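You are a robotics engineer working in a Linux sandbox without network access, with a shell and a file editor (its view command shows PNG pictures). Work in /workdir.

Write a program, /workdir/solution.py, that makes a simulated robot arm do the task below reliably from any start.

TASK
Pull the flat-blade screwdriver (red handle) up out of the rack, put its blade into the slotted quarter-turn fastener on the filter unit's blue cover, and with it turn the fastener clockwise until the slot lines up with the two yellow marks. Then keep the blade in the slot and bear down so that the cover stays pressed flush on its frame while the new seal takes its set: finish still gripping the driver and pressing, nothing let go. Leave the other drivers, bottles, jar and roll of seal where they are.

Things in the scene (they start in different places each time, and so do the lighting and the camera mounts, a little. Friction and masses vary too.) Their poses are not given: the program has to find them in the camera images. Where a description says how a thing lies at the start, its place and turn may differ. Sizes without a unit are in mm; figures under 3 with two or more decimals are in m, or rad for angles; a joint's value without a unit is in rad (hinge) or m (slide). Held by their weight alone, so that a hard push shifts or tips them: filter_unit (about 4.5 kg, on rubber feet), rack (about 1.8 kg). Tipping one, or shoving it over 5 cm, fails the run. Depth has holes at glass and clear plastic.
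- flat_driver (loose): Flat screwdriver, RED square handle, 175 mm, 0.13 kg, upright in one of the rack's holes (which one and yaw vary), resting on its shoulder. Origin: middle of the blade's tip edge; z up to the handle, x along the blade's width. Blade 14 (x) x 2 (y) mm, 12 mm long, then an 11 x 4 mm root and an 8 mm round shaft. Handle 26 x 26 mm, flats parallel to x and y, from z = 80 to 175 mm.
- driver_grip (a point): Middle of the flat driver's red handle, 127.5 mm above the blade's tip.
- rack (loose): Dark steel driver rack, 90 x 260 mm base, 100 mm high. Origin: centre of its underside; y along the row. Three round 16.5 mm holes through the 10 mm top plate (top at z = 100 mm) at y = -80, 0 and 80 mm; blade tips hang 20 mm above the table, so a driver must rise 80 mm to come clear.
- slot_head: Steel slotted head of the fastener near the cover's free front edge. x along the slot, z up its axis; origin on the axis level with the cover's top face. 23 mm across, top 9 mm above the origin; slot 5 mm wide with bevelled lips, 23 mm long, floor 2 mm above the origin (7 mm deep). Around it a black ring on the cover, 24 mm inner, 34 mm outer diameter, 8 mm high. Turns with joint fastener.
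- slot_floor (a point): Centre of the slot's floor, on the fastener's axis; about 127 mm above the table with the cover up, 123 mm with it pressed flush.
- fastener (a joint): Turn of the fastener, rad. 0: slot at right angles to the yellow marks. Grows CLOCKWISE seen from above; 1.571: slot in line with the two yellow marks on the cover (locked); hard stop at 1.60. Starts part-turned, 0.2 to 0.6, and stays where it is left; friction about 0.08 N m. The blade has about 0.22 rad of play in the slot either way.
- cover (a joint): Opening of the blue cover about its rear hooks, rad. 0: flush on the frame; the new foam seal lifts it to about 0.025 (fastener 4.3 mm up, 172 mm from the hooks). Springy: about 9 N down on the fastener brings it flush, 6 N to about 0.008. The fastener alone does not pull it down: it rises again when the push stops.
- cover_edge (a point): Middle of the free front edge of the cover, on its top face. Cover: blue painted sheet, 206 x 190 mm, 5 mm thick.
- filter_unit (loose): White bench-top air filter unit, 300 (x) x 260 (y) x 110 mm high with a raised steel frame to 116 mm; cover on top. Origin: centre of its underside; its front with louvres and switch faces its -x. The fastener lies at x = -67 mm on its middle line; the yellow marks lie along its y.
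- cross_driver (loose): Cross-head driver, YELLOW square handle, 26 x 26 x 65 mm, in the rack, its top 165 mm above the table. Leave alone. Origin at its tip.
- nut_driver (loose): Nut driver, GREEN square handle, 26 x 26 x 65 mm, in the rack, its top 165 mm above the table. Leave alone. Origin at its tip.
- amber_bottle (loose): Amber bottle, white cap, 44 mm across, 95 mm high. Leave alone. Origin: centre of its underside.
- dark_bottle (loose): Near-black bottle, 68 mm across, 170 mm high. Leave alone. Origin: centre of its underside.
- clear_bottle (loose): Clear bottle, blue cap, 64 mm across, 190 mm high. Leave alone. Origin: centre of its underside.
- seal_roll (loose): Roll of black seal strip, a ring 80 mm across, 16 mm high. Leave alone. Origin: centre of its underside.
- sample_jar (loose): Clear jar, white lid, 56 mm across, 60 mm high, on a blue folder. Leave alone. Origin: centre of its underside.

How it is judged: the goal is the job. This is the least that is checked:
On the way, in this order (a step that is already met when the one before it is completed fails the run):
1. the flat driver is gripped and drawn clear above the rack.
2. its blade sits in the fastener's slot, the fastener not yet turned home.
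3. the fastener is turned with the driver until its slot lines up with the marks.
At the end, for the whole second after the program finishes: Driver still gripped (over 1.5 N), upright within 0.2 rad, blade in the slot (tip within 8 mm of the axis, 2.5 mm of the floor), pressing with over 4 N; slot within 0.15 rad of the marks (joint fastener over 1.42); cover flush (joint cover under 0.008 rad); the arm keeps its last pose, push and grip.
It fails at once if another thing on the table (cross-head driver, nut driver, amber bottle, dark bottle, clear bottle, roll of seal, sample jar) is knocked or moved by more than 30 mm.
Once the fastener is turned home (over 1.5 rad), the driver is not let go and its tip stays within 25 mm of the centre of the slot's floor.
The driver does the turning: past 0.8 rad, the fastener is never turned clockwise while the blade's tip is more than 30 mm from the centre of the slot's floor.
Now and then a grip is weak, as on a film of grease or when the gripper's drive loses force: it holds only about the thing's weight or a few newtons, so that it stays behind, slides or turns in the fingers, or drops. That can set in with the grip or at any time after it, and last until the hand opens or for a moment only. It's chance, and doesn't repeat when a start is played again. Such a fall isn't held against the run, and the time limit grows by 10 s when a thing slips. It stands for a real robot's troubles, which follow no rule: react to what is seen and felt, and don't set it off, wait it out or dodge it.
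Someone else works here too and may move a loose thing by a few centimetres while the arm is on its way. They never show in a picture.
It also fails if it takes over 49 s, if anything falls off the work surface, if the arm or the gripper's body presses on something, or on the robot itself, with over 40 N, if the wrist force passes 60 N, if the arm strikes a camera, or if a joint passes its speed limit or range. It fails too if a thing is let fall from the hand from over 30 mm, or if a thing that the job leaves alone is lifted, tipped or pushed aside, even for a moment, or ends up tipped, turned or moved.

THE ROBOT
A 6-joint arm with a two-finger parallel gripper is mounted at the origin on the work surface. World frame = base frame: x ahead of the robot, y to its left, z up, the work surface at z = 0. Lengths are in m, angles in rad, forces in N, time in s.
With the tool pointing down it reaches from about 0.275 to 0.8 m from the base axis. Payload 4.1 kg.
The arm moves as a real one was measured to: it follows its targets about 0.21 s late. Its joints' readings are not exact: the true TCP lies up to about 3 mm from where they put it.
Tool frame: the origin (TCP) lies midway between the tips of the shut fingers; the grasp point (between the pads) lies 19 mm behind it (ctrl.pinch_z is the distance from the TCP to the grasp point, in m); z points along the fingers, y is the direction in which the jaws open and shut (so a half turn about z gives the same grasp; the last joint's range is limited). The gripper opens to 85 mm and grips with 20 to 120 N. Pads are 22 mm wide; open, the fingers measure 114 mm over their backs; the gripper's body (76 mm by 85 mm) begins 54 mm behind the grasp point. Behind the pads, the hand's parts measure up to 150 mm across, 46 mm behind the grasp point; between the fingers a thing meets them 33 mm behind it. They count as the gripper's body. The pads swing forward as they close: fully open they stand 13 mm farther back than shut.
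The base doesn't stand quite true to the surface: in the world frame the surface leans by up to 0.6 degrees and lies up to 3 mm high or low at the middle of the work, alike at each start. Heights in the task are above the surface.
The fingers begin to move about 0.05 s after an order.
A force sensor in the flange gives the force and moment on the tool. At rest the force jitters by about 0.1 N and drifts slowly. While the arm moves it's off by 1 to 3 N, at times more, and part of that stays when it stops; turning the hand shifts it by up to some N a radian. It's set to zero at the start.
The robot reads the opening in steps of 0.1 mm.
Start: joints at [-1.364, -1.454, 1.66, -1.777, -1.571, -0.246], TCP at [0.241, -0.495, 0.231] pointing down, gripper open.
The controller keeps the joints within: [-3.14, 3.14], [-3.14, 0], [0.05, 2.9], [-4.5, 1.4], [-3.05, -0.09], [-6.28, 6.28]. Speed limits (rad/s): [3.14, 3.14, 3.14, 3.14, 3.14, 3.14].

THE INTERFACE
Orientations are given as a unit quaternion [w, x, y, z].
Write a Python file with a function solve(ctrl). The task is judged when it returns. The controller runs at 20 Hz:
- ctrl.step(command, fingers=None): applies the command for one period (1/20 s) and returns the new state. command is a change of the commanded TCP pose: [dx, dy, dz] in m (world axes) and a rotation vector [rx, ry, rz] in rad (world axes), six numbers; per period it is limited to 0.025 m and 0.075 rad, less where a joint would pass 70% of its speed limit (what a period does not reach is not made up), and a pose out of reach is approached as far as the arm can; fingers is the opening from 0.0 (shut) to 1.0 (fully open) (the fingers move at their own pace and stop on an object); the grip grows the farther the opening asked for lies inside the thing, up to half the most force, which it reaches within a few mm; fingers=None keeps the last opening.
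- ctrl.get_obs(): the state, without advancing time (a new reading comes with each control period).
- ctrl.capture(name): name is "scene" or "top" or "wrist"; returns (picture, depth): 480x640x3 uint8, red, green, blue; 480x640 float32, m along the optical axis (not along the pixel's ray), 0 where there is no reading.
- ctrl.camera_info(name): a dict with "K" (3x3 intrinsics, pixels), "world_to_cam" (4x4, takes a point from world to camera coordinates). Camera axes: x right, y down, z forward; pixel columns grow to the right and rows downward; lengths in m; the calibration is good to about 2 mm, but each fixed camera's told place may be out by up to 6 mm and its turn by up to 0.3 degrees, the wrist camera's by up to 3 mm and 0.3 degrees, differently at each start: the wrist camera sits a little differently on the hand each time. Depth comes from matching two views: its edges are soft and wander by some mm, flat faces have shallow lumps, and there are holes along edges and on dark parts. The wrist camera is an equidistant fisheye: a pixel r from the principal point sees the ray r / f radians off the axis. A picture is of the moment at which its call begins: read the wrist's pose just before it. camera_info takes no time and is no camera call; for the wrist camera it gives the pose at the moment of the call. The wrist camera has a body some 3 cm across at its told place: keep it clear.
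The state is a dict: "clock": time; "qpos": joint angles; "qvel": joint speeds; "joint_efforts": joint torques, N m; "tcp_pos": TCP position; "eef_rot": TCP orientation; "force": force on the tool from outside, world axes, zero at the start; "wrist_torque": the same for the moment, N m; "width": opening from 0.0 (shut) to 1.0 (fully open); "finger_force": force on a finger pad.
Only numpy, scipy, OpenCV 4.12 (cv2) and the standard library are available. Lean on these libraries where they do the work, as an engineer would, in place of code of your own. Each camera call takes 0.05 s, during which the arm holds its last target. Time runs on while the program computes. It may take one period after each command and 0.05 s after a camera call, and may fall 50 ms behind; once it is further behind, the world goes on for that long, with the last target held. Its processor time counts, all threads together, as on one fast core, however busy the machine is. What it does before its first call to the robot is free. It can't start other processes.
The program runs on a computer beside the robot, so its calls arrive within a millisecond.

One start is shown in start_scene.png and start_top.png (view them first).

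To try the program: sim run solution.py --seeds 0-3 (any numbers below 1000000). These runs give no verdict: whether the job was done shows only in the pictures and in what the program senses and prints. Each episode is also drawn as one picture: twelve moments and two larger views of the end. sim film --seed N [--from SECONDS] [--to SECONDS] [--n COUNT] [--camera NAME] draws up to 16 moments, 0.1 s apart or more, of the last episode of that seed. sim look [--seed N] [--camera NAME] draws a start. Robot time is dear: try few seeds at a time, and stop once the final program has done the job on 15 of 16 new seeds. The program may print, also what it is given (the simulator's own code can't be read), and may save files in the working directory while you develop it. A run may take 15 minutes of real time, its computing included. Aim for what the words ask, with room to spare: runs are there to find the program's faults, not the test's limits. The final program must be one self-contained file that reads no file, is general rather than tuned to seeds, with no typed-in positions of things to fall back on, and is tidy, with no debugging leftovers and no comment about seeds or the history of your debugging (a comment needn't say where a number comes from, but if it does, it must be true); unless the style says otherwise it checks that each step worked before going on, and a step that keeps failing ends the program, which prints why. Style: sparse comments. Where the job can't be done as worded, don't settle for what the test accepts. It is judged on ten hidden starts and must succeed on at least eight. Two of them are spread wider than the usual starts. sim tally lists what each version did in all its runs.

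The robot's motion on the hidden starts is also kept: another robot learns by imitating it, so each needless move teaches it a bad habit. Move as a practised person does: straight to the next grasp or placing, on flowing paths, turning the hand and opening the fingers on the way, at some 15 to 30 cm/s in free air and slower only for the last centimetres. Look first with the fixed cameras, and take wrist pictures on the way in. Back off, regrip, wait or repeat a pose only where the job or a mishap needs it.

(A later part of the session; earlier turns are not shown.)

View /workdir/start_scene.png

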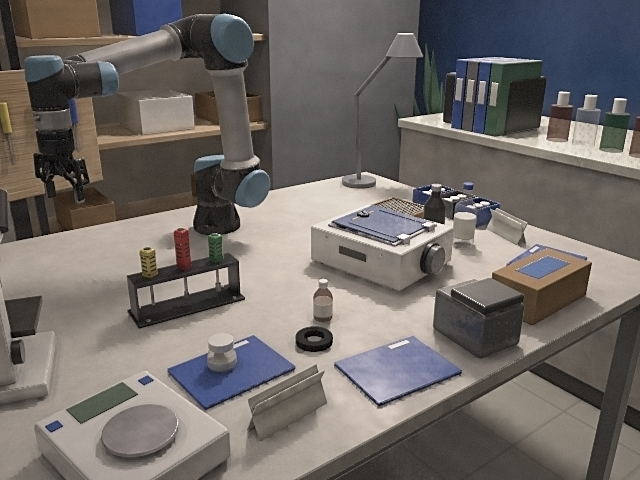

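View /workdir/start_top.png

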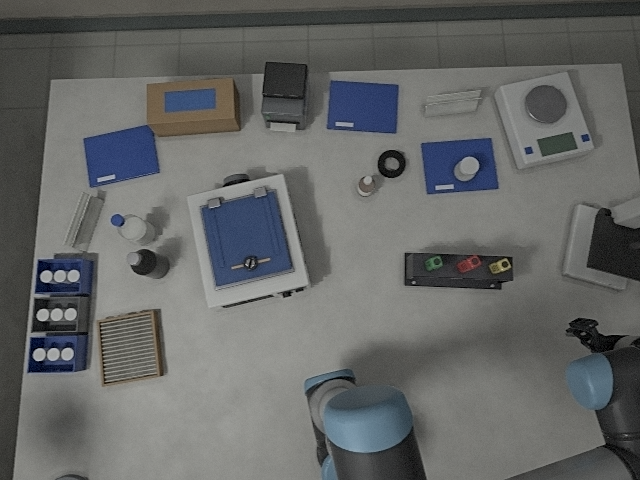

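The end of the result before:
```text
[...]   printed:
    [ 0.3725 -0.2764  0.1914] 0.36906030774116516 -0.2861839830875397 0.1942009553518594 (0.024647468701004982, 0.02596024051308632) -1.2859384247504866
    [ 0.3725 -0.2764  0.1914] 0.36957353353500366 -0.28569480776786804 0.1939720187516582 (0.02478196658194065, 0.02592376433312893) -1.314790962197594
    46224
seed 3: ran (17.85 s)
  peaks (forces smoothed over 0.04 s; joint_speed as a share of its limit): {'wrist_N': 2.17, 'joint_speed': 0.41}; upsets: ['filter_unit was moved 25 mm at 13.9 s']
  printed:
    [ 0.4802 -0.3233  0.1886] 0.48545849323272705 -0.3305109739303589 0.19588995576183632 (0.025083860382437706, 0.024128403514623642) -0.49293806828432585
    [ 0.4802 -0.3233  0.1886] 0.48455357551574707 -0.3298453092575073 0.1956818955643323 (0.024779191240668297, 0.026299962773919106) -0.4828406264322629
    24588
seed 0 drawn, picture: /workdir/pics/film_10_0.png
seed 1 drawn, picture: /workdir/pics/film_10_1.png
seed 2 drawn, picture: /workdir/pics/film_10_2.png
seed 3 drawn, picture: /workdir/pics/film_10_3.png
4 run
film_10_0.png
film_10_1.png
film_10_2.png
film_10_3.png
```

```bash
cd /workdir; cat > v4.py <<'E'
import pickle,cv2,numpy as np
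np.set_printoptions(precision=4,suppress=True,linewidth=200)
Q=[pickle.load(open(f'data/q{k}.pkl','rb')) for k in (68811,55637,46224,24588)]
if __name__=='__main__':
    ims=[p[4][...,::-1] for p in Q[0][1] if p[1]=='wrist']
    ims.append(Q[0][1][-2][4][...,::-1])
    cv2.imwrite('a.png',np.vstack([np.hstack(ims[i:i+3]) for i in (0,3,6,9)]))
E
python3 v4.py
```

View /workdir/a.png

View /workdir/pics/film_10_3.png

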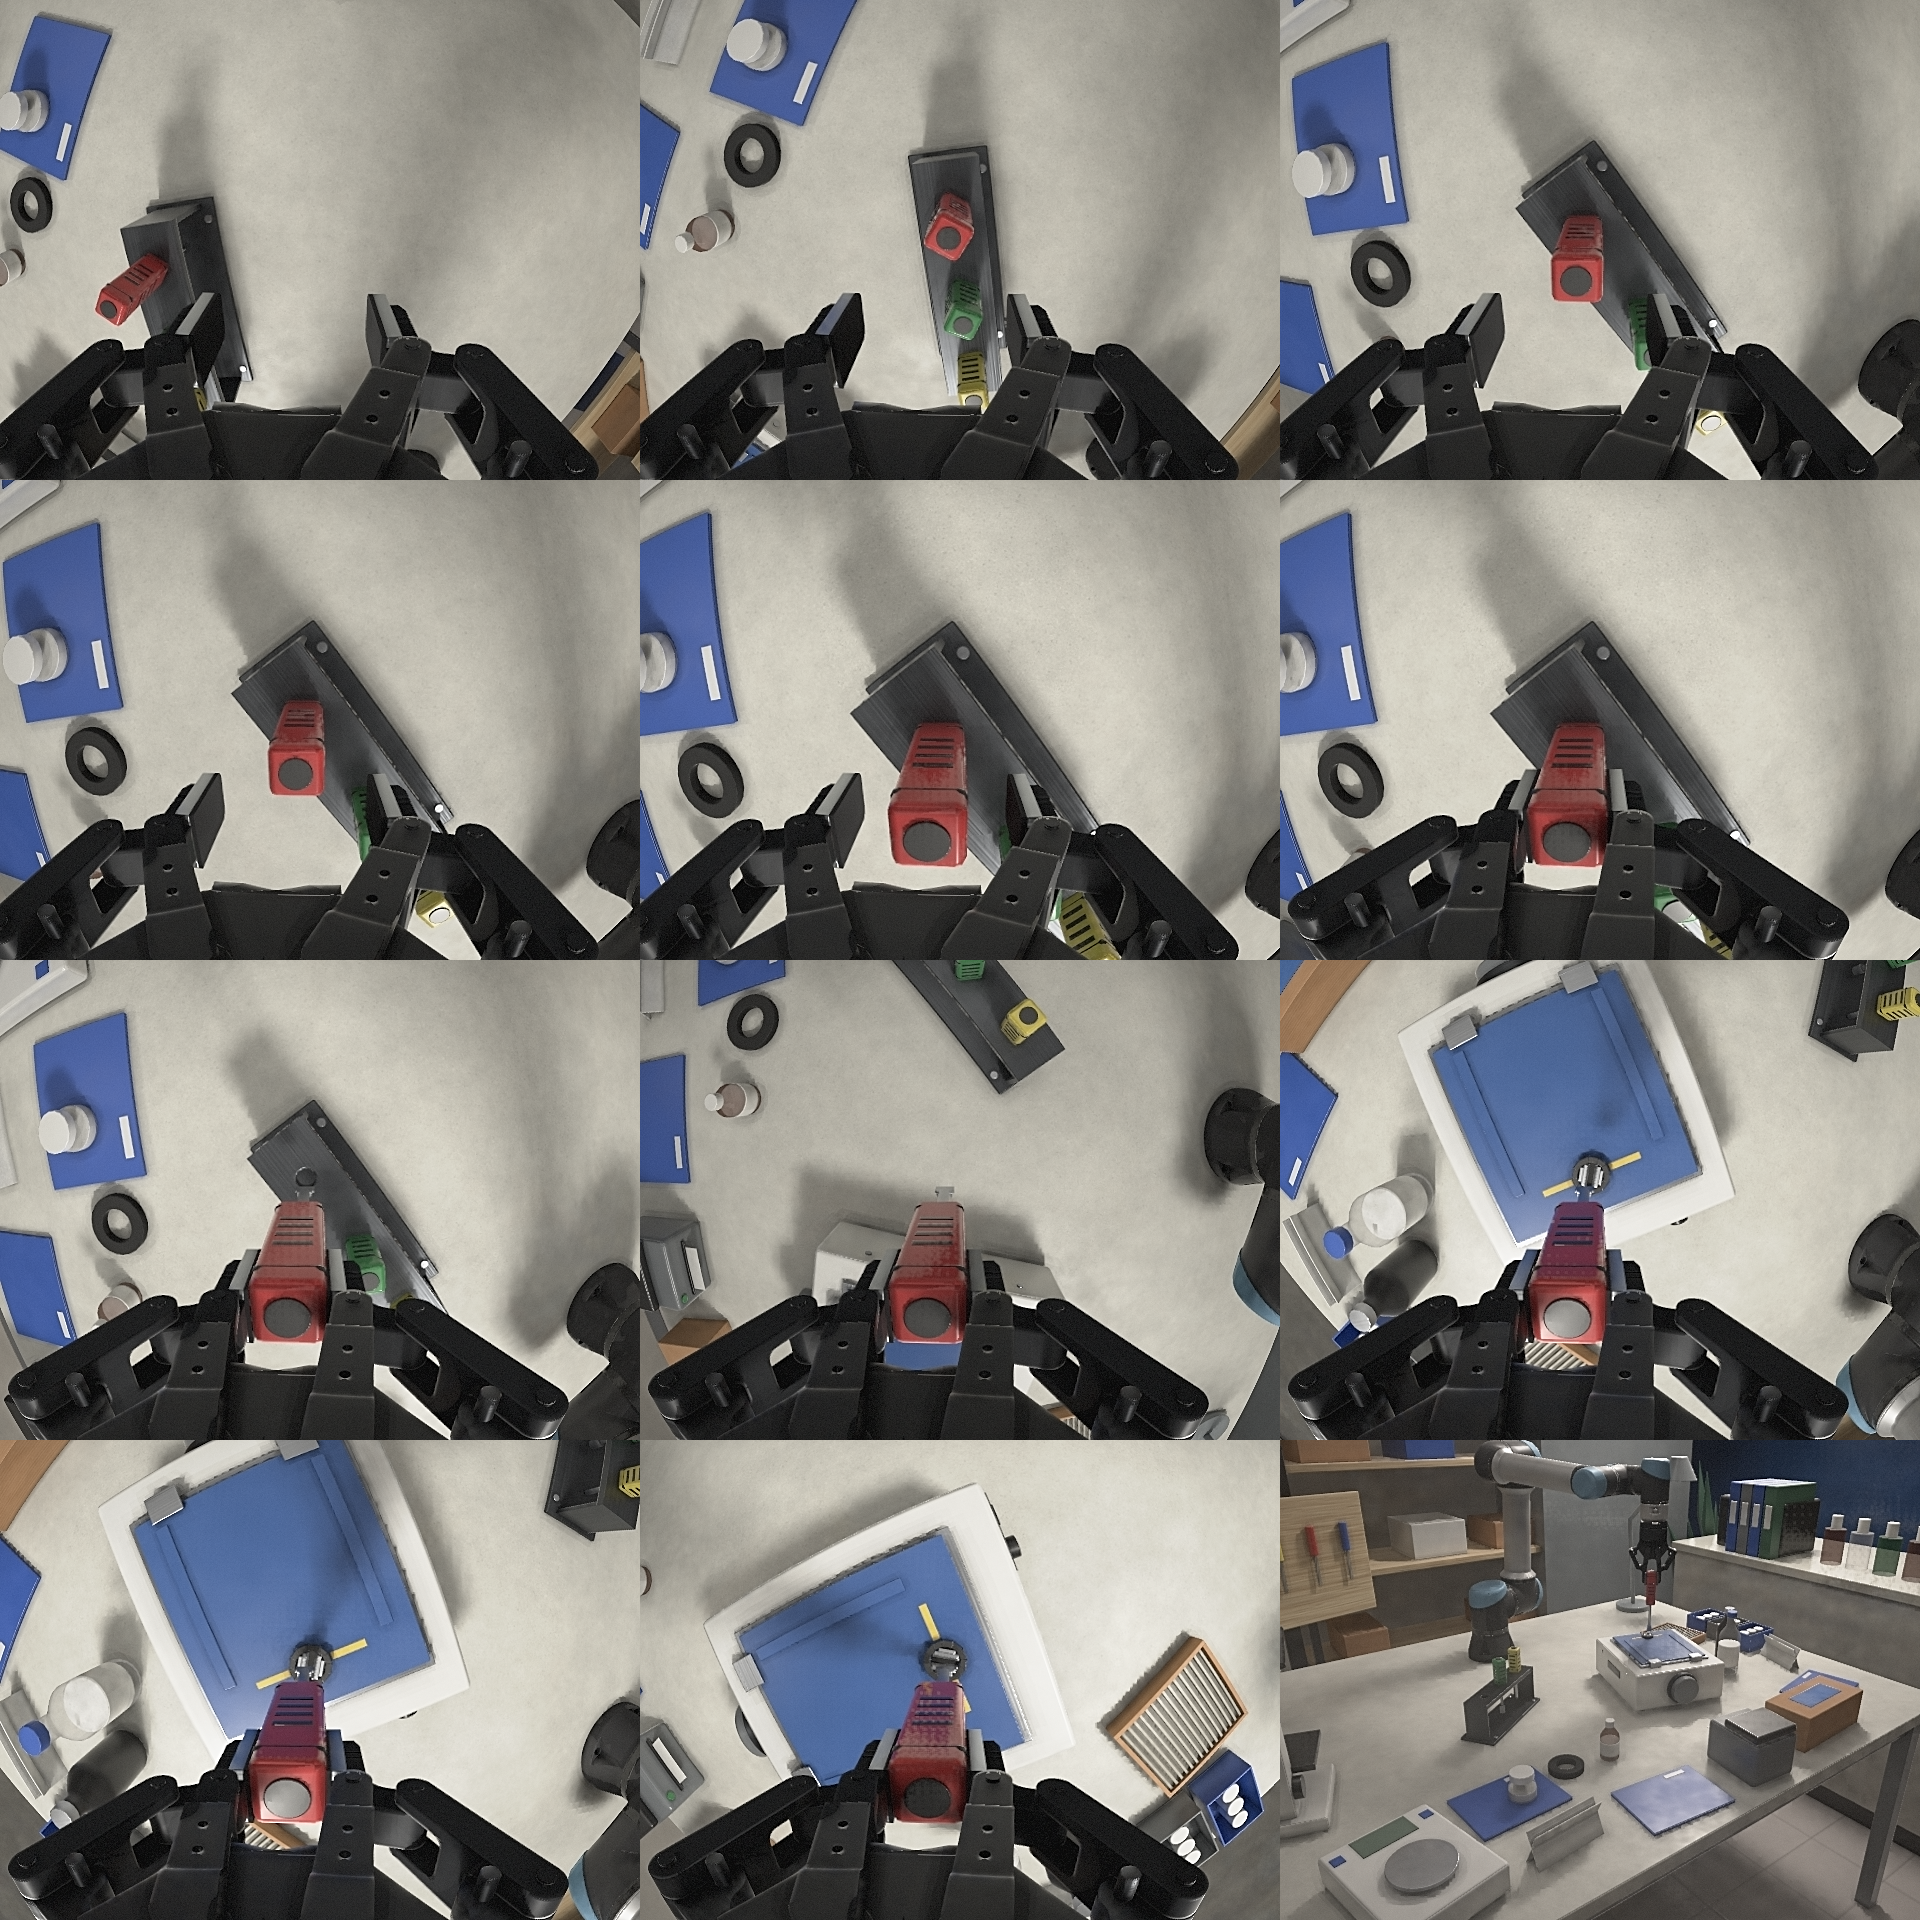

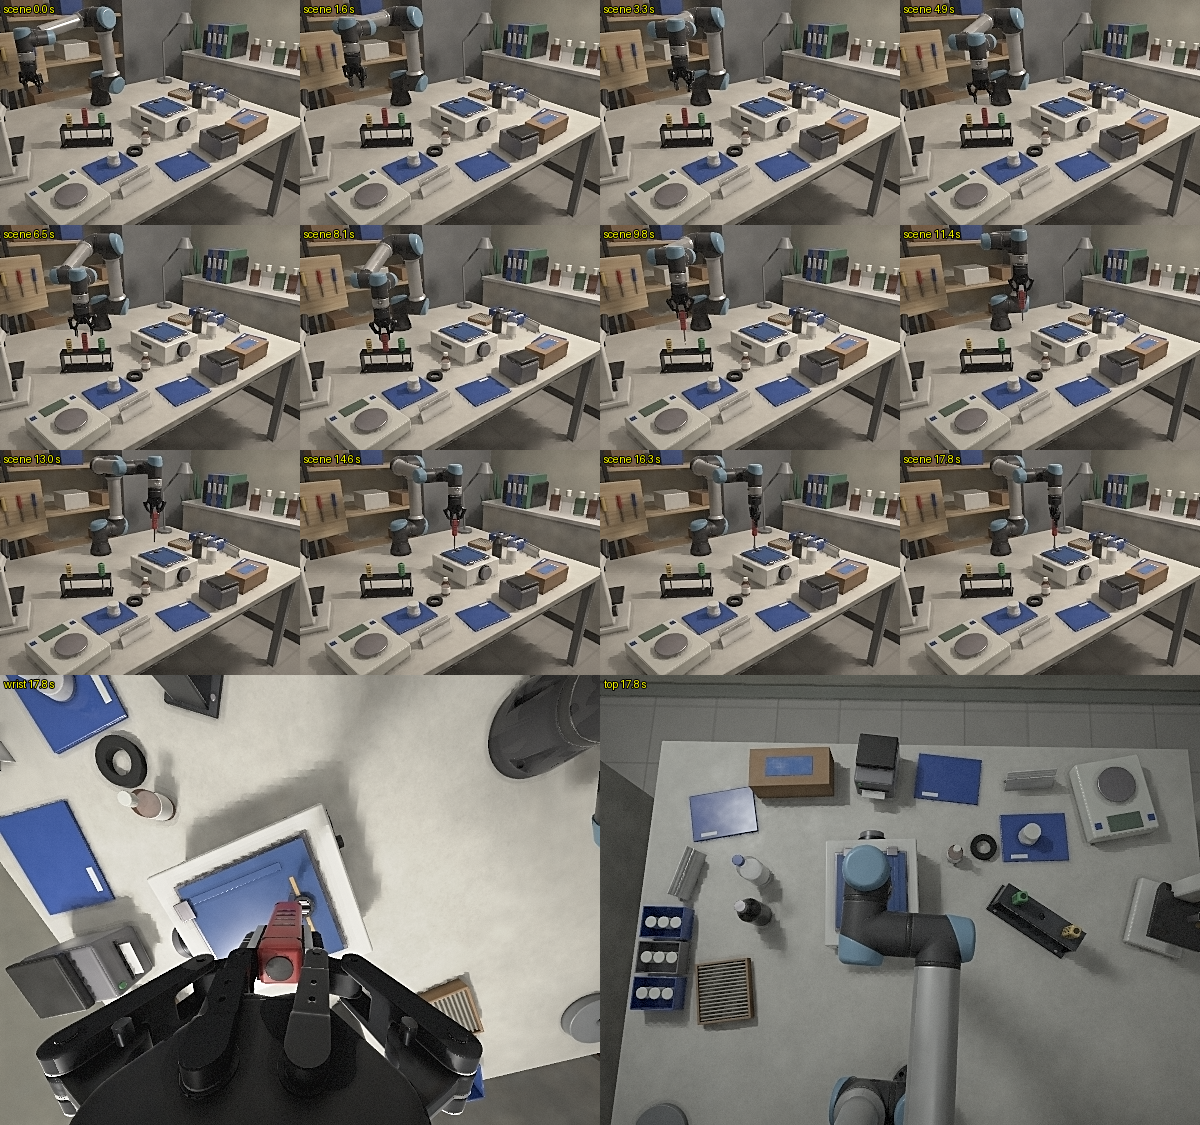

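```bash
cd /workdir; cat > v5.py <<'E'
from v4 import *
rows=[]
for log,pics in Q:
    r=[]
    for p in pics:
        if p[1]=='wrist' and p[0] in('lift','mid','f1','f2','f3'):
            r.append(cv2.resize(p[4][185:261,267:343,::-1],None,fx=5,fy=5,interpolation=cv2.INTER_CUBIC))
    rows.append(np.hstack(r))
cv2.imwrite('a.png',np.vstack(rows))
rows=[]
for log,pics in Q:
    r=[]
    for p in pics:
        if p[1]=='wrist' and p[0] in('mid','f1'):
            z=p[5][185:261,267:343];c=cv2.applyColorMap(np.clip((z-.15)/.35*255,0,255).astype(np.uint8),cv2.COLORMAP_TURBO); c[z==0]=0
            r.append(cv2.resize(c,None,fx=5,fy=5,interpolation=0))
        if p[1]=='scene':
            q=p[3]['K']@(p[3]['world_to_cam']@[*(p[2]['tcp_pos']-[0,0,.1]),1])[:3];x,y=(q[:2]/q[2]).astype(int)
            r.append(cv2.resize(p[4][y-27:y+27,x-27:x+27,::-1],(380,380),interpolation=cv2.INTER_CUBIC))
    rows.append(np.hstack(r))
cv2.imwrite('b.png',np.vstack(rows))
for q,y,o in Q[0][0][::3]: print('%.2f'%o['clock'],q,(o['tcp_pos']-q)*1000,o['force'].round(2),o['wrist_torque'].round(3),round(o['width']*85,1),round(o['finger_force'],1))
E
python3 v5.py
```

View /workdir/a.png

View /workdir/b.png

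```text
0.10 [ 0.2414 -0.4936  0.2317] [-0.8199 -0.9178 -0.3397] [-0.02 -0.16  0.07] [ 0.007  0.003 -0.002] 85.0 0.0
0.25 [ 0.2524 -0.4815  0.2364] [-10.3809 -11.4382  -4.4939] [-0.72 -0.7  -0.6 ] [-0.067  0.066  0.005] 66.0 0.0
0.40 [ 0.2727 -0.4591  0.245 ] [-21.8896 -24.3179  -9.4906] [-1.19 -0.73  0.16] [-0.082  0.072 -0.002] 59.5 0.0
0.55 [ 0.2975 -0.4317  0.2557] [-29.3635 -33.0422 -12.7361] [-0.77 -0.01 -1.35] [-0.045  0.059  0.01 ] 59.5 0.0
0.70 [ 0.3223 -0.4042  0.2663] [-31.3074 -35.6736 -13.6112] [-1.2  -0.26 -0.34] [-0.018  0.026  0.001] 59.5 0.0
0.85 [ 0.3425 -0.3818  0.2749] [-27.4913 -31.6411 -11.9707] [ 0.41 -0.76  0.04] [ 0.024 -0.022  0.002] 59.5 0.0
1.00 [ 0.3535 -0.3697  0.2796] [-17.8777 -20.7847  -7.7839] [ 0.05  0.61 -0.73] [ 0.062 -0.029 -0.003] 59.5 0.0
1.15 [ 0.3543 -0.3688  0.28  ] [-5.9082 -7.0606 -2.5372] [ 0.57  0.45 -0.22] [ 0.064 -0.063  0.002] 59.5 0.0
1.30 [ 0.3543 -0.3688  0.28  ] [-1.4528 -1.7782 -0.6168] [-0.61 -0.14  0.24] [ 0.018 -0.009 -0.001] 59.5 0.0
1.45 [ 0.3543 -0.3688  0.28  ] [-0.329  -0.4349 -0.1303] [-0.29  0.19 -0.25] [ 0.017  0.012 -0.   ] 59.5 0.0
1.65 [ 0.3613 -0.3614  0.28  ] [-6.5361 -6.9568 -0.0234] [ 0.06  0.34 -0.32] [-0.025  0.035  0.009] 59.5 0.0
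1.80 [ 0.379  -0.3426  0.28  ] [-18.4164 -19.648   -0.0311] [-1.   -0.65 -0.42] [-0.08   0.07  -0.008] 59.5 0.0
1.95 [ 0.403  -0.3172  0.28  ] [-27.6255 -29.7389  -0.0217] [ 0.34  0.01 -0.71] [-0.04   0.063  0.002] 59.5 0.0
2.10 [ 0.4284 -0.2902  0.28  ] [-31.5834 -34.3528   0.0132] [-0.88 -0.29  0.15] [-0.019  0.045  0.007] 59.5 0.0
2.25 [ 0.4508 -0.2665  0.28  ] [-29.7704 -32.6497  -0.0183] [-0.18 -0.02  0.49] [-0.006  0.006  0.003] 59.5 0.0
2.40 [ 0.4655 -0.2509  0.28  ] [-22.0725 -24.3399   0.0425] [ 0.01  0.51 -0.92] [ 0.058 -0.043  0.001] 59.5 0.0
2.55 [ 0.4687 -0.2475  0.28  ] [ -9.2965 -10.3538   0.0882] [ 0.35  0.5  -0.31] [ 0.075 -0.078 -0.002] 59.5 0.0
2.70 [ 0.4687 -0.2475  0.28  ] [-2.4436 -2.732   0.004 ] [-0.3   0.48 -0.89] [ 0.039 -0.014 -0.005] 59.5 0.0
2.85 [ 0.4687 -0.2475  0.28  ] [-0.5843 -0.6514 -0.0043] [-0.53 -0.42 -0.25] [-0.     0.003 -0.011] 59.5 0.0
3.05 [ 0.4686 -0.2477  0.2783] [-0.0363  0.078   1.6461] [ 0.19 -0.01 -0.33] [ 0.006 -0.011  0.001] 59.5 0.0
3.20 [ 0.4684 -0.2485  0.2706] [0.1867 0.7047 7.6582] [-0.45 -0.32  0.1 ] [0.013 0.    0.004] 59.5 0.0
3.35 [ 0.4681 -0.2498  0.2589] [ 0.3928  1.3458 13.283 ] [-0.   -0.83  0.56] [ 0.001 -0.001 -0.009] 59.5 0.0
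3.50 [ 0.4678 -0.2512  0.2455] [ 0.5018  1.6575 16.4225] [ 1.39  0.46 -0.37] [ 0.011 -0.033 -0.003] 59.5 0.0
3.65 [ 0.4675 -0.2525  0.233 ] [ 0.5153  1.6729 16.5185] [ 1.16 -0.11 -0.42] [ 0.002 -0.057  0.009] 59.5 0.0
3.80 [ 0.4673 -0.2535  0.2236] [ 0.4183  1.3709 13.4682] [ 2.64 -1.31  0.26] [-0.031 -0.082 -0.008] 59.5 0.0
3.95 [ 0.4672 -0.2539  0.22  ] [0.2048 0.7488 7.2535] [ 2.8  -1.05 -0.54] [-0.037 -0.098 -0.004] 59.5 0.0
4.10 [ 0.4672 -0.2539  0.22  ] [0.0461 0.2252 2.0629] [ 3.32 -1.73 -0.38] [-0.043 -0.113 -0.01 ] 59.5 0.0
4.25 [ 0.4672 -0.2539  0.22  ] [0.0007 0.0523 0.4958] [ 3.91 -1.55  0.13] [-0.046 -0.134 -0.005] 59.5 0.0
4.45 [ 0.4672 -0.2539  0.2199] [-0.0007  0.0072  0.181 ] [ 3.45 -1.46 -0.68] [-0.043 -0.119 -0.002] 59.5 0.0
4.60 [ 0.4672 -0.2539  0.2184] [-0.042  -0.014   1.3974] [ 3.54 -1.45 -0.29] [-0.047 -0.122 -0.   ] 59.5 0.0
4.75 [ 0.4673 -0.2539  0.2158] [-0.0851 -0.0117  2.907 ] [ 3.28 -1.99  0.14] [-0.048 -0.115 -0.002] 59.5 0.0
4.90 [ 0.4674 -0.2539  0.2125] [-0.1259 -0.0223  3.9208] [ 3.44 -1.53 -0.22] [-0.048 -0.107  0.002] 59.5 0.0
5.05 [ 0.4675 -0.2539  0.2092] [-0.1442 -0.0285  4.2059] [ 3.35 -1.73  0.07] [-0.055 -0.124 -0.001] 59.5 0.0
5.20 [ 0.4676 -0.2539  0.2066] [-0.1247 -0.0215  3.7159] [ 2.93 -2.12 -0.16] [-0.058 -0.106 -0.006] 59.5 0.0
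5.35 [ 0.4677 -0.2538  0.2051] [-0.0854 -0.012   2.4362] [ 3.5  -1.14  0.23] [-0.041 -0.119  0.005] 59.5 0.0
5.50 [ 0.4677 -0.2538  0.205 ] [-0.0461  0.0017  0.8019] [ 3.25 -1.87 -0.45] [-0.057 -0.124 -0.008] 59.5 0.0
5.65 [ 0.4677 -0.2538  0.205 ] [-0.0115 -0.0007  0.2033] [ 3.14 -1.61 -0.03] [-0.048 -0.126 -0.008] 59.5 0.0
5.80 [ 0.4677 -0.2538  0.205 ] [-0.0055 -0.0064  0.0478] [ 3.42 -1.69 -0.33] [-0.056 -0.12  -0.012] 59.5 0.0
6.00 [ 0.4677 -0.2538  0.2001] [ 0.0226 -0.0242  4.6549] [ 3.96 -1.38  0.25] [-0.047 -0.121  0.003] 59.5 0.0
6.15 [ 0.4677 -0.2538  0.188 ] [ 0.0482 -0.0397 12.5792] [ 3.73 -1.35  0.52] [-0.045 -0.144 -0.   ] 59.5 0.0
6.30 [ 0.4677 -0.2538  0.1732] [ 0.1075 -0.0951 17.6323] [ 2.79 -1.83  0.31] [-0.038 -0.121 -0.001] 59.5 0.0
6.45 [ 0.4677 -0.2538  0.1598] [ 0.1059 -0.1066 17.7062] [ 3.3  -1.21 -0.12] [-0.041 -0.122 -0.002] 59.5 0.0
6.60 [ 0.4677 -0.2538  0.152 ] [ 0.0675 -0.0661 12.3717] [ 3.32 -2.22 -0.2 ] [-0.068 -0.129 -0.009] 59.5 0.0
6.75 [ 0.4677 -0.2538  0.1514] [-0.0195  0.0067  4.1695] [ 3.35 -1.47 -0.15] [-0.05  -0.113 -0.004] 59.5 0.0
6.90 [ 0.4677 -0.2538  0.1514] [-0.0214  0.017   1.0284] [ 3.04 -1.5   0.6 ] [-0.038 -0.125 -0.002] 59.5 0.0
7.05 [ 0.4677 -0.2538  0.1514] [-0.0095 -0.0026  0.2499] [ 3.22 -1.73 -0.01] [-0.051 -0.108  0.006] 59.5 0.0
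7.25 [ 0.4677 -0.2538  0.1514] [-0.0012 -0.0019  0.0368] [ 3.12 -1.38 -0.32] [-0.04  -0.117  0.001] 46.4 0.0
7.40 [ 0.4677 -0.2538  0.1514] [ 0.0326 -0.0515  0.0812] [ 3.56 -2.41  2.17] [-0.164 -0.267 -0.007] 25.3 58.9
7.55 [ 0.4677 -0.2538  0.1514] [ 0.0661 -0.0777  0.1401] [ 3.35 -1.75  1.51] [-0.07  -0.109 -0.006] 25.3 59.1
7.70 [ 0.4677 -0.2538  0.1514] [ 0.0186 -0.0159  0.0409] [ 3.67 -1.7  -0.1 ] [-0.085 -0.18  -0.001] 25.8 8.3
7.85 [ 0.4677 -0.2538  0.1514] [ 0.0231 -0.0201  0.0247] [ 3.62 -1.67 -0.31] [-0.071 -0.168  0.   ] 25.9 4.5
8.00 [ 0.4677 -0.2538  0.1514] [ 0.02   -0.0088  0.0242] [ 3.75 -1.44 -0.16] [-0.073 -0.157 -0.008] 25.9 4.4
8.20 [ 0.4677 -0.2538  0.1522] [ 0.0147 -0.0168 -0.8095] [ 3.88 -1.65 -0.26] [-0.069 -0.165 -0.004] 25.9 4.4
8.35 [ 0.4677 -0.2538  0.1633] [ -0.0585   0.0607 -10.567 ] [ 3.34 -2.27 -0.6 ] [-0.069 -0.174  0.   ] 25.9 4.4
8.50 [ 0.4677 -0.2538  0.1838] [ -0.0947   0.0771 -22.4218] [ 3.77 -1.05 -2.33] [-0.025 -0.122  0.002] 25.2 64.0
8.65 [ 0.4677 -0.2538  0.2089] [  0.0598  -0.0589 -30.2584] [ 3.41 -2.9  -2.54] [-0.053 -0.124  0.001] 25.2 64.0
8.80 [ 0.4677 -0.2538  0.234 ] [  0.2235  -0.212  -32.4698] [ 4.03 -1.29 -2.27] [-0.042 -0.122 -0.005] 25.2 64.0
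8.95 [ 0.4677 -0.2538  0.2544] [  0.3109  -0.2853 -28.6525] [ 1.93 -2.59 -1.88] [-0.06  -0.107 -0.006] 25.2 64.0
9.10 [ 0.4677 -0.2538  0.2656] [  0.2809  -0.2656 -18.724 ] [ 3.13 -1.62 -1.63] [-0.04  -0.112 -0.011] 25.2 64.0
9.25 [ 0.4677 -0.2538  0.2664] [ 0.1723 -0.1602 -6.2889] [ 3.44 -1.65 -0.78] [-0.049 -0.12  -0.003] 25.2 64.0
9.40 [ 0.4677 -0.2538  0.2664] [ 0.0405 -0.0409 -1.6514] [ 3.44 -1.65 -1.71] [-0.041 -0.11  -0.   ] 25.2 64.0
9.55 [ 0.4677 -0.2538  0.2664] [-0.0118  0.0164 -0.4801] [ 3.57 -1.8  -2.  ] [-0.055 -0.114 -0.008] 25.2 64.0
9.80 [ 0.4669 -0.2375  0.2702] [  0.6437 -15.2626  -3.8141] [ 3.63 -2.6  -1.78] [-0.176 -0.127 -0.007] 25.2 64.0
9.95 [ 0.465  -0.1956  0.2801] [  2.079  -43.4386 -10.5505] [ 3.26 -3.02 -2.23] [-0.26  -0.132 -0.013] 25.2 64.0
10.10 [ 0.4623 -0.1392  0.2934] [  3.7549 -65.392  -15.5762] [ 4.34 -2.89 -1.31] [-0.198 -0.143 -0.004] 25.2 64.0
10.25 [ 0.4595 -0.0791  0.3076] [  5.1085 -74.9642 -17.6711] [ 1.93 -2.   -1.59] [-0.119 -0.129 -0.008] 25.2 64.0
10.40 [ 0.457  -0.0264  0.3201] [  5.4661 -70.7938 -16.6489] [ 3.22 -0.93 -0.82] [-0.006 -0.149 -0.003] 25.2 64.0
10.55 [0.4554 0.0082 0.3282] [  4.4258 -52.5763 -12.3687] [ 4.   -0.98 -0.6 ] [ 0.091 -0.117 -0.007] 25.2 64.0
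10.70 [0.4551 0.0158 0.33  ] [  2.1849 -22.1993  -5.1899] [ 4.25 -0.72  0.16] [ 0.169 -0.118 -0.008] 25.2 64.0
10.85 [0.4551 0.0158 0.33  ] [ 0.6342 -5.8344 -1.388 ] [ 3.06 -1.15 -1.56] [ 0.069 -0.113 -0.001] 25.2 64.0
11.00 [0.4551 0.0158 0.33  ] [ 0.1305 -1.3888 -0.4024] [ 3.92 -1.53 -2.34] [-0.014 -0.118 -0.005] 25.2 64.0
11.25 [0.4549 0.0192 0.3299] [ 0.1378 -3.4683  0.0067] [ 3.1  -2.21 -2.04] [-0.077 -0.105 -0.005] 25.2 64.0
11.40 [0.4541 0.0357 0.3293] [  0.7647 -16.3437   0.4861] [ 3.43 -2.67 -1.61] [-0.141 -0.129 -0.004] 25.2 64.0
11.55 [0.4529 0.0631 0.3282] [  1.5447 -30.3678   1.0104] [ 2.85 -2.06 -1.92] [-0.123 -0.106 -0.009] 25.2 64.1
11.70 [0.4512 0.0979 0.327 ] [  2.3181 -41.5494   1.4425] [ 2.31 -2.24 -1.27] [-0.098 -0.107  0.005] 25.2 64.2
11.85 [0.4494 0.1371 0.3255] [  2.9624 -48.8363   1.7199] [ 1.27 -1.81 -0.92] [-0.059 -0.057 -0.01 ] 25.2 64.3
12.00 [0.4475 0.1774 0.324 ] [  3.3383 -51.98     1.8846] [ 1.19 -1.46 -2.28] [-0.019 -0.041 -0.015] 25.2 64.3
12.15 [0.4457 0.2155 0.3226] [  3.3979 -50.8938   1.8924] [ 1.22 -0.25 -1.88] [ 0.025 -0.017  0.004] 25.2 64.3
12.30 [0.4442 0.2482 0.3214] [  3.0866 -45.526    1.7301] [-1.75  0.65 -2.06] [0.054 0.038 0.003] 25.2 64.3
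12.45 [0.4431 0.2723 0.3205] [  2.4283 -35.832    1.3497] [-3.71  0.53 -0.65] [0.082 0.087 0.013] 25.2 64.3
12.60 [0.4425 0.2845 0.32  ] [  1.47   -21.8254   0.7791] [-2.51  1.37 -1.04] [0.109 0.1   0.02 ] 25.2 64.3
12.75 [0.4424 0.2854 0.32  ] [ 0.4811 -7.2216  0.1494] [-4.14  0.62 -0.71] [0.128 0.112 0.02 ] 25.2 64.3
12.90 [0.4424 0.2854 0.32  ] [ 0.0813 -1.83   -0.0671] [-3.62 -0.04 -1.5 ] [0.039 0.113 0.017] 25.2 64.3
13.05 [0.4424 0.2854 0.32  ] [-0.0116 -0.4429 -0.1033] [-3.21 -0.46 -1.35] [0.009 0.105 0.02 ] 25.2 64.3
13.25 [0.4424 0.2854 0.3153] [-0.0096 -0.0666  4.3196] [-3.55 -0.34 -1.17] [0.004 0.119 0.014] 25.2 64.3
13.40 [0.4424 0.2854 0.3043] [ 0.0215 -0.0115 11.4791] [-4.16  0.23 -0.97] [0.034 0.136 0.025] 25.2 64.3
13.55 [0.4424 0.2854 0.2917] [ 0.0538  0.0119 15.1222] [-3.63  0.44 -1.33] [0.025 0.108 0.017] 25.2 64.3
13.70 [0.4424 0.2854 0.2822] [ 0.0487  0.0068 13.1667] [-3.45 -0.11 -1.57] [0.014 0.114 0.024] 25.2 64.3
13.85 [0.4424 0.2854 0.28  ] [-0.0256 -0.014   5.8023] [-3.97  0.36 -0.91] [0.037 0.117 0.024] 25.2 64.3
14.00 [0.4424 0.2854 0.28  ] [-0.0523 -0.0228  1.4636] [-3.61  0.63 -1.1 ] [0.039 0.11  0.02 ] 25.2 64.3
14.15 [0.4424 0.2854 0.28  ] [-0.0485 -0.0215  0.2597] [-3.84  0.68 -1.3 ] [0.032 0.12  0.018] 25.2 64.3
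14.40 [0.4424 0.2854 0.28  ] [-0.0427 -0.0196 -0.078 ] [-3.58  0.04 -1.32] [0.027 0.121 0.03 ] 25.2 64.3
14.55 [0.4424 0.2854 0.28  ] [-0.0384 -0.0182 -0.099 ] [-3.84 -0.01 -1.34] [0.018 0.116 0.027] 25.2 64.3
14.70 [0.4424 0.2854 0.28  ] [-0.0488 -0.0152 -0.1108] [-3.03  0.18 -1.55] [0.022 0.099 0.023] 25.2 64.3
14.85 [0.4424 0.2854 0.28  ] [-0.0423 -0.0195 -0.1096] [-2.47  0.16 -1.72] [0.03  0.067 0.008] 25.2 64.3
15.00 [0.4424 0.2854 0.28  ] [-0.0454 -0.0205 -0.1108] [-1.59  0.07 -1.77] [0.033 0.037 0.005] 25.2 64.3
15.15 [0.4424 0.2854 0.28  ] [-0.0498 -0.0121 -0.1108] [-0.68  0.32 -1.57] [ 0.017 -0.01  -0.003] 25.2 64.3
15.30 [0.4424 0.2854 0.28  ] [-0.0454 -0.0205 -0.1108] [ 1.33 -0.75 -1.56] [-0.005 -0.059 -0.008] 25.2 64.3
15.45 [0.4424 0.2854 0.28  ] [-0.0433 -0.0163 -0.1096] [ 3.3  -0.26 -0.83] [-0.009 -0.106  0.008] 25.2 64.3
15.60 [0.4424 0.2854 0.28  ] [-0.0363 -0.0205 -0.1037] [ 4.34 -2.63 -1.  ] [-0.051 -0.144 -0.002] 25.2 64.3
15.75 [0.4424 0.2854 0.28  ] [-0.0433 -0.0163 -0.1096] [ 5.47 -3.51 -1.52] [-0.092 -0.172  0.   ] 25.2 64.3
15.90 [0.4424 0.2854 0.28  ] [-0.0388 -0.0248 -0.1096] [ 5.74 -3.95 -1.61] [-0.107 -0.191  0.001] 25.2 64.3
16.05 [0.4424 0.2854 0.28  ] [-0.0464 -0.0174 -0.1108] [ 5.5  -5.41 -1.3 ] [-0.154 -0.2    0.005] 25.2 64.3
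16.20 [0.4424 0.2854 0.28  ] [-0.0433 -0.0163 -0.1096] [ 6.09 -5.97 -1.6 ] [-0.18  -0.215  0.016] 25.2 64.3
16.35 [0.4424 0.2854 0.28  ] [-0.0464 -0.0174 -0.1108] [ 5.35 -5.85 -0.86] [-0.184 -0.195  0.011] 25.2 64.3
16.50 [0.4424 0.2854 0.28  ] [-0.0409 -0.019  -0.1157] [ 6.   -5.56 -1.52] [-0.176 -0.211  0.014] 25.2 64.3
```

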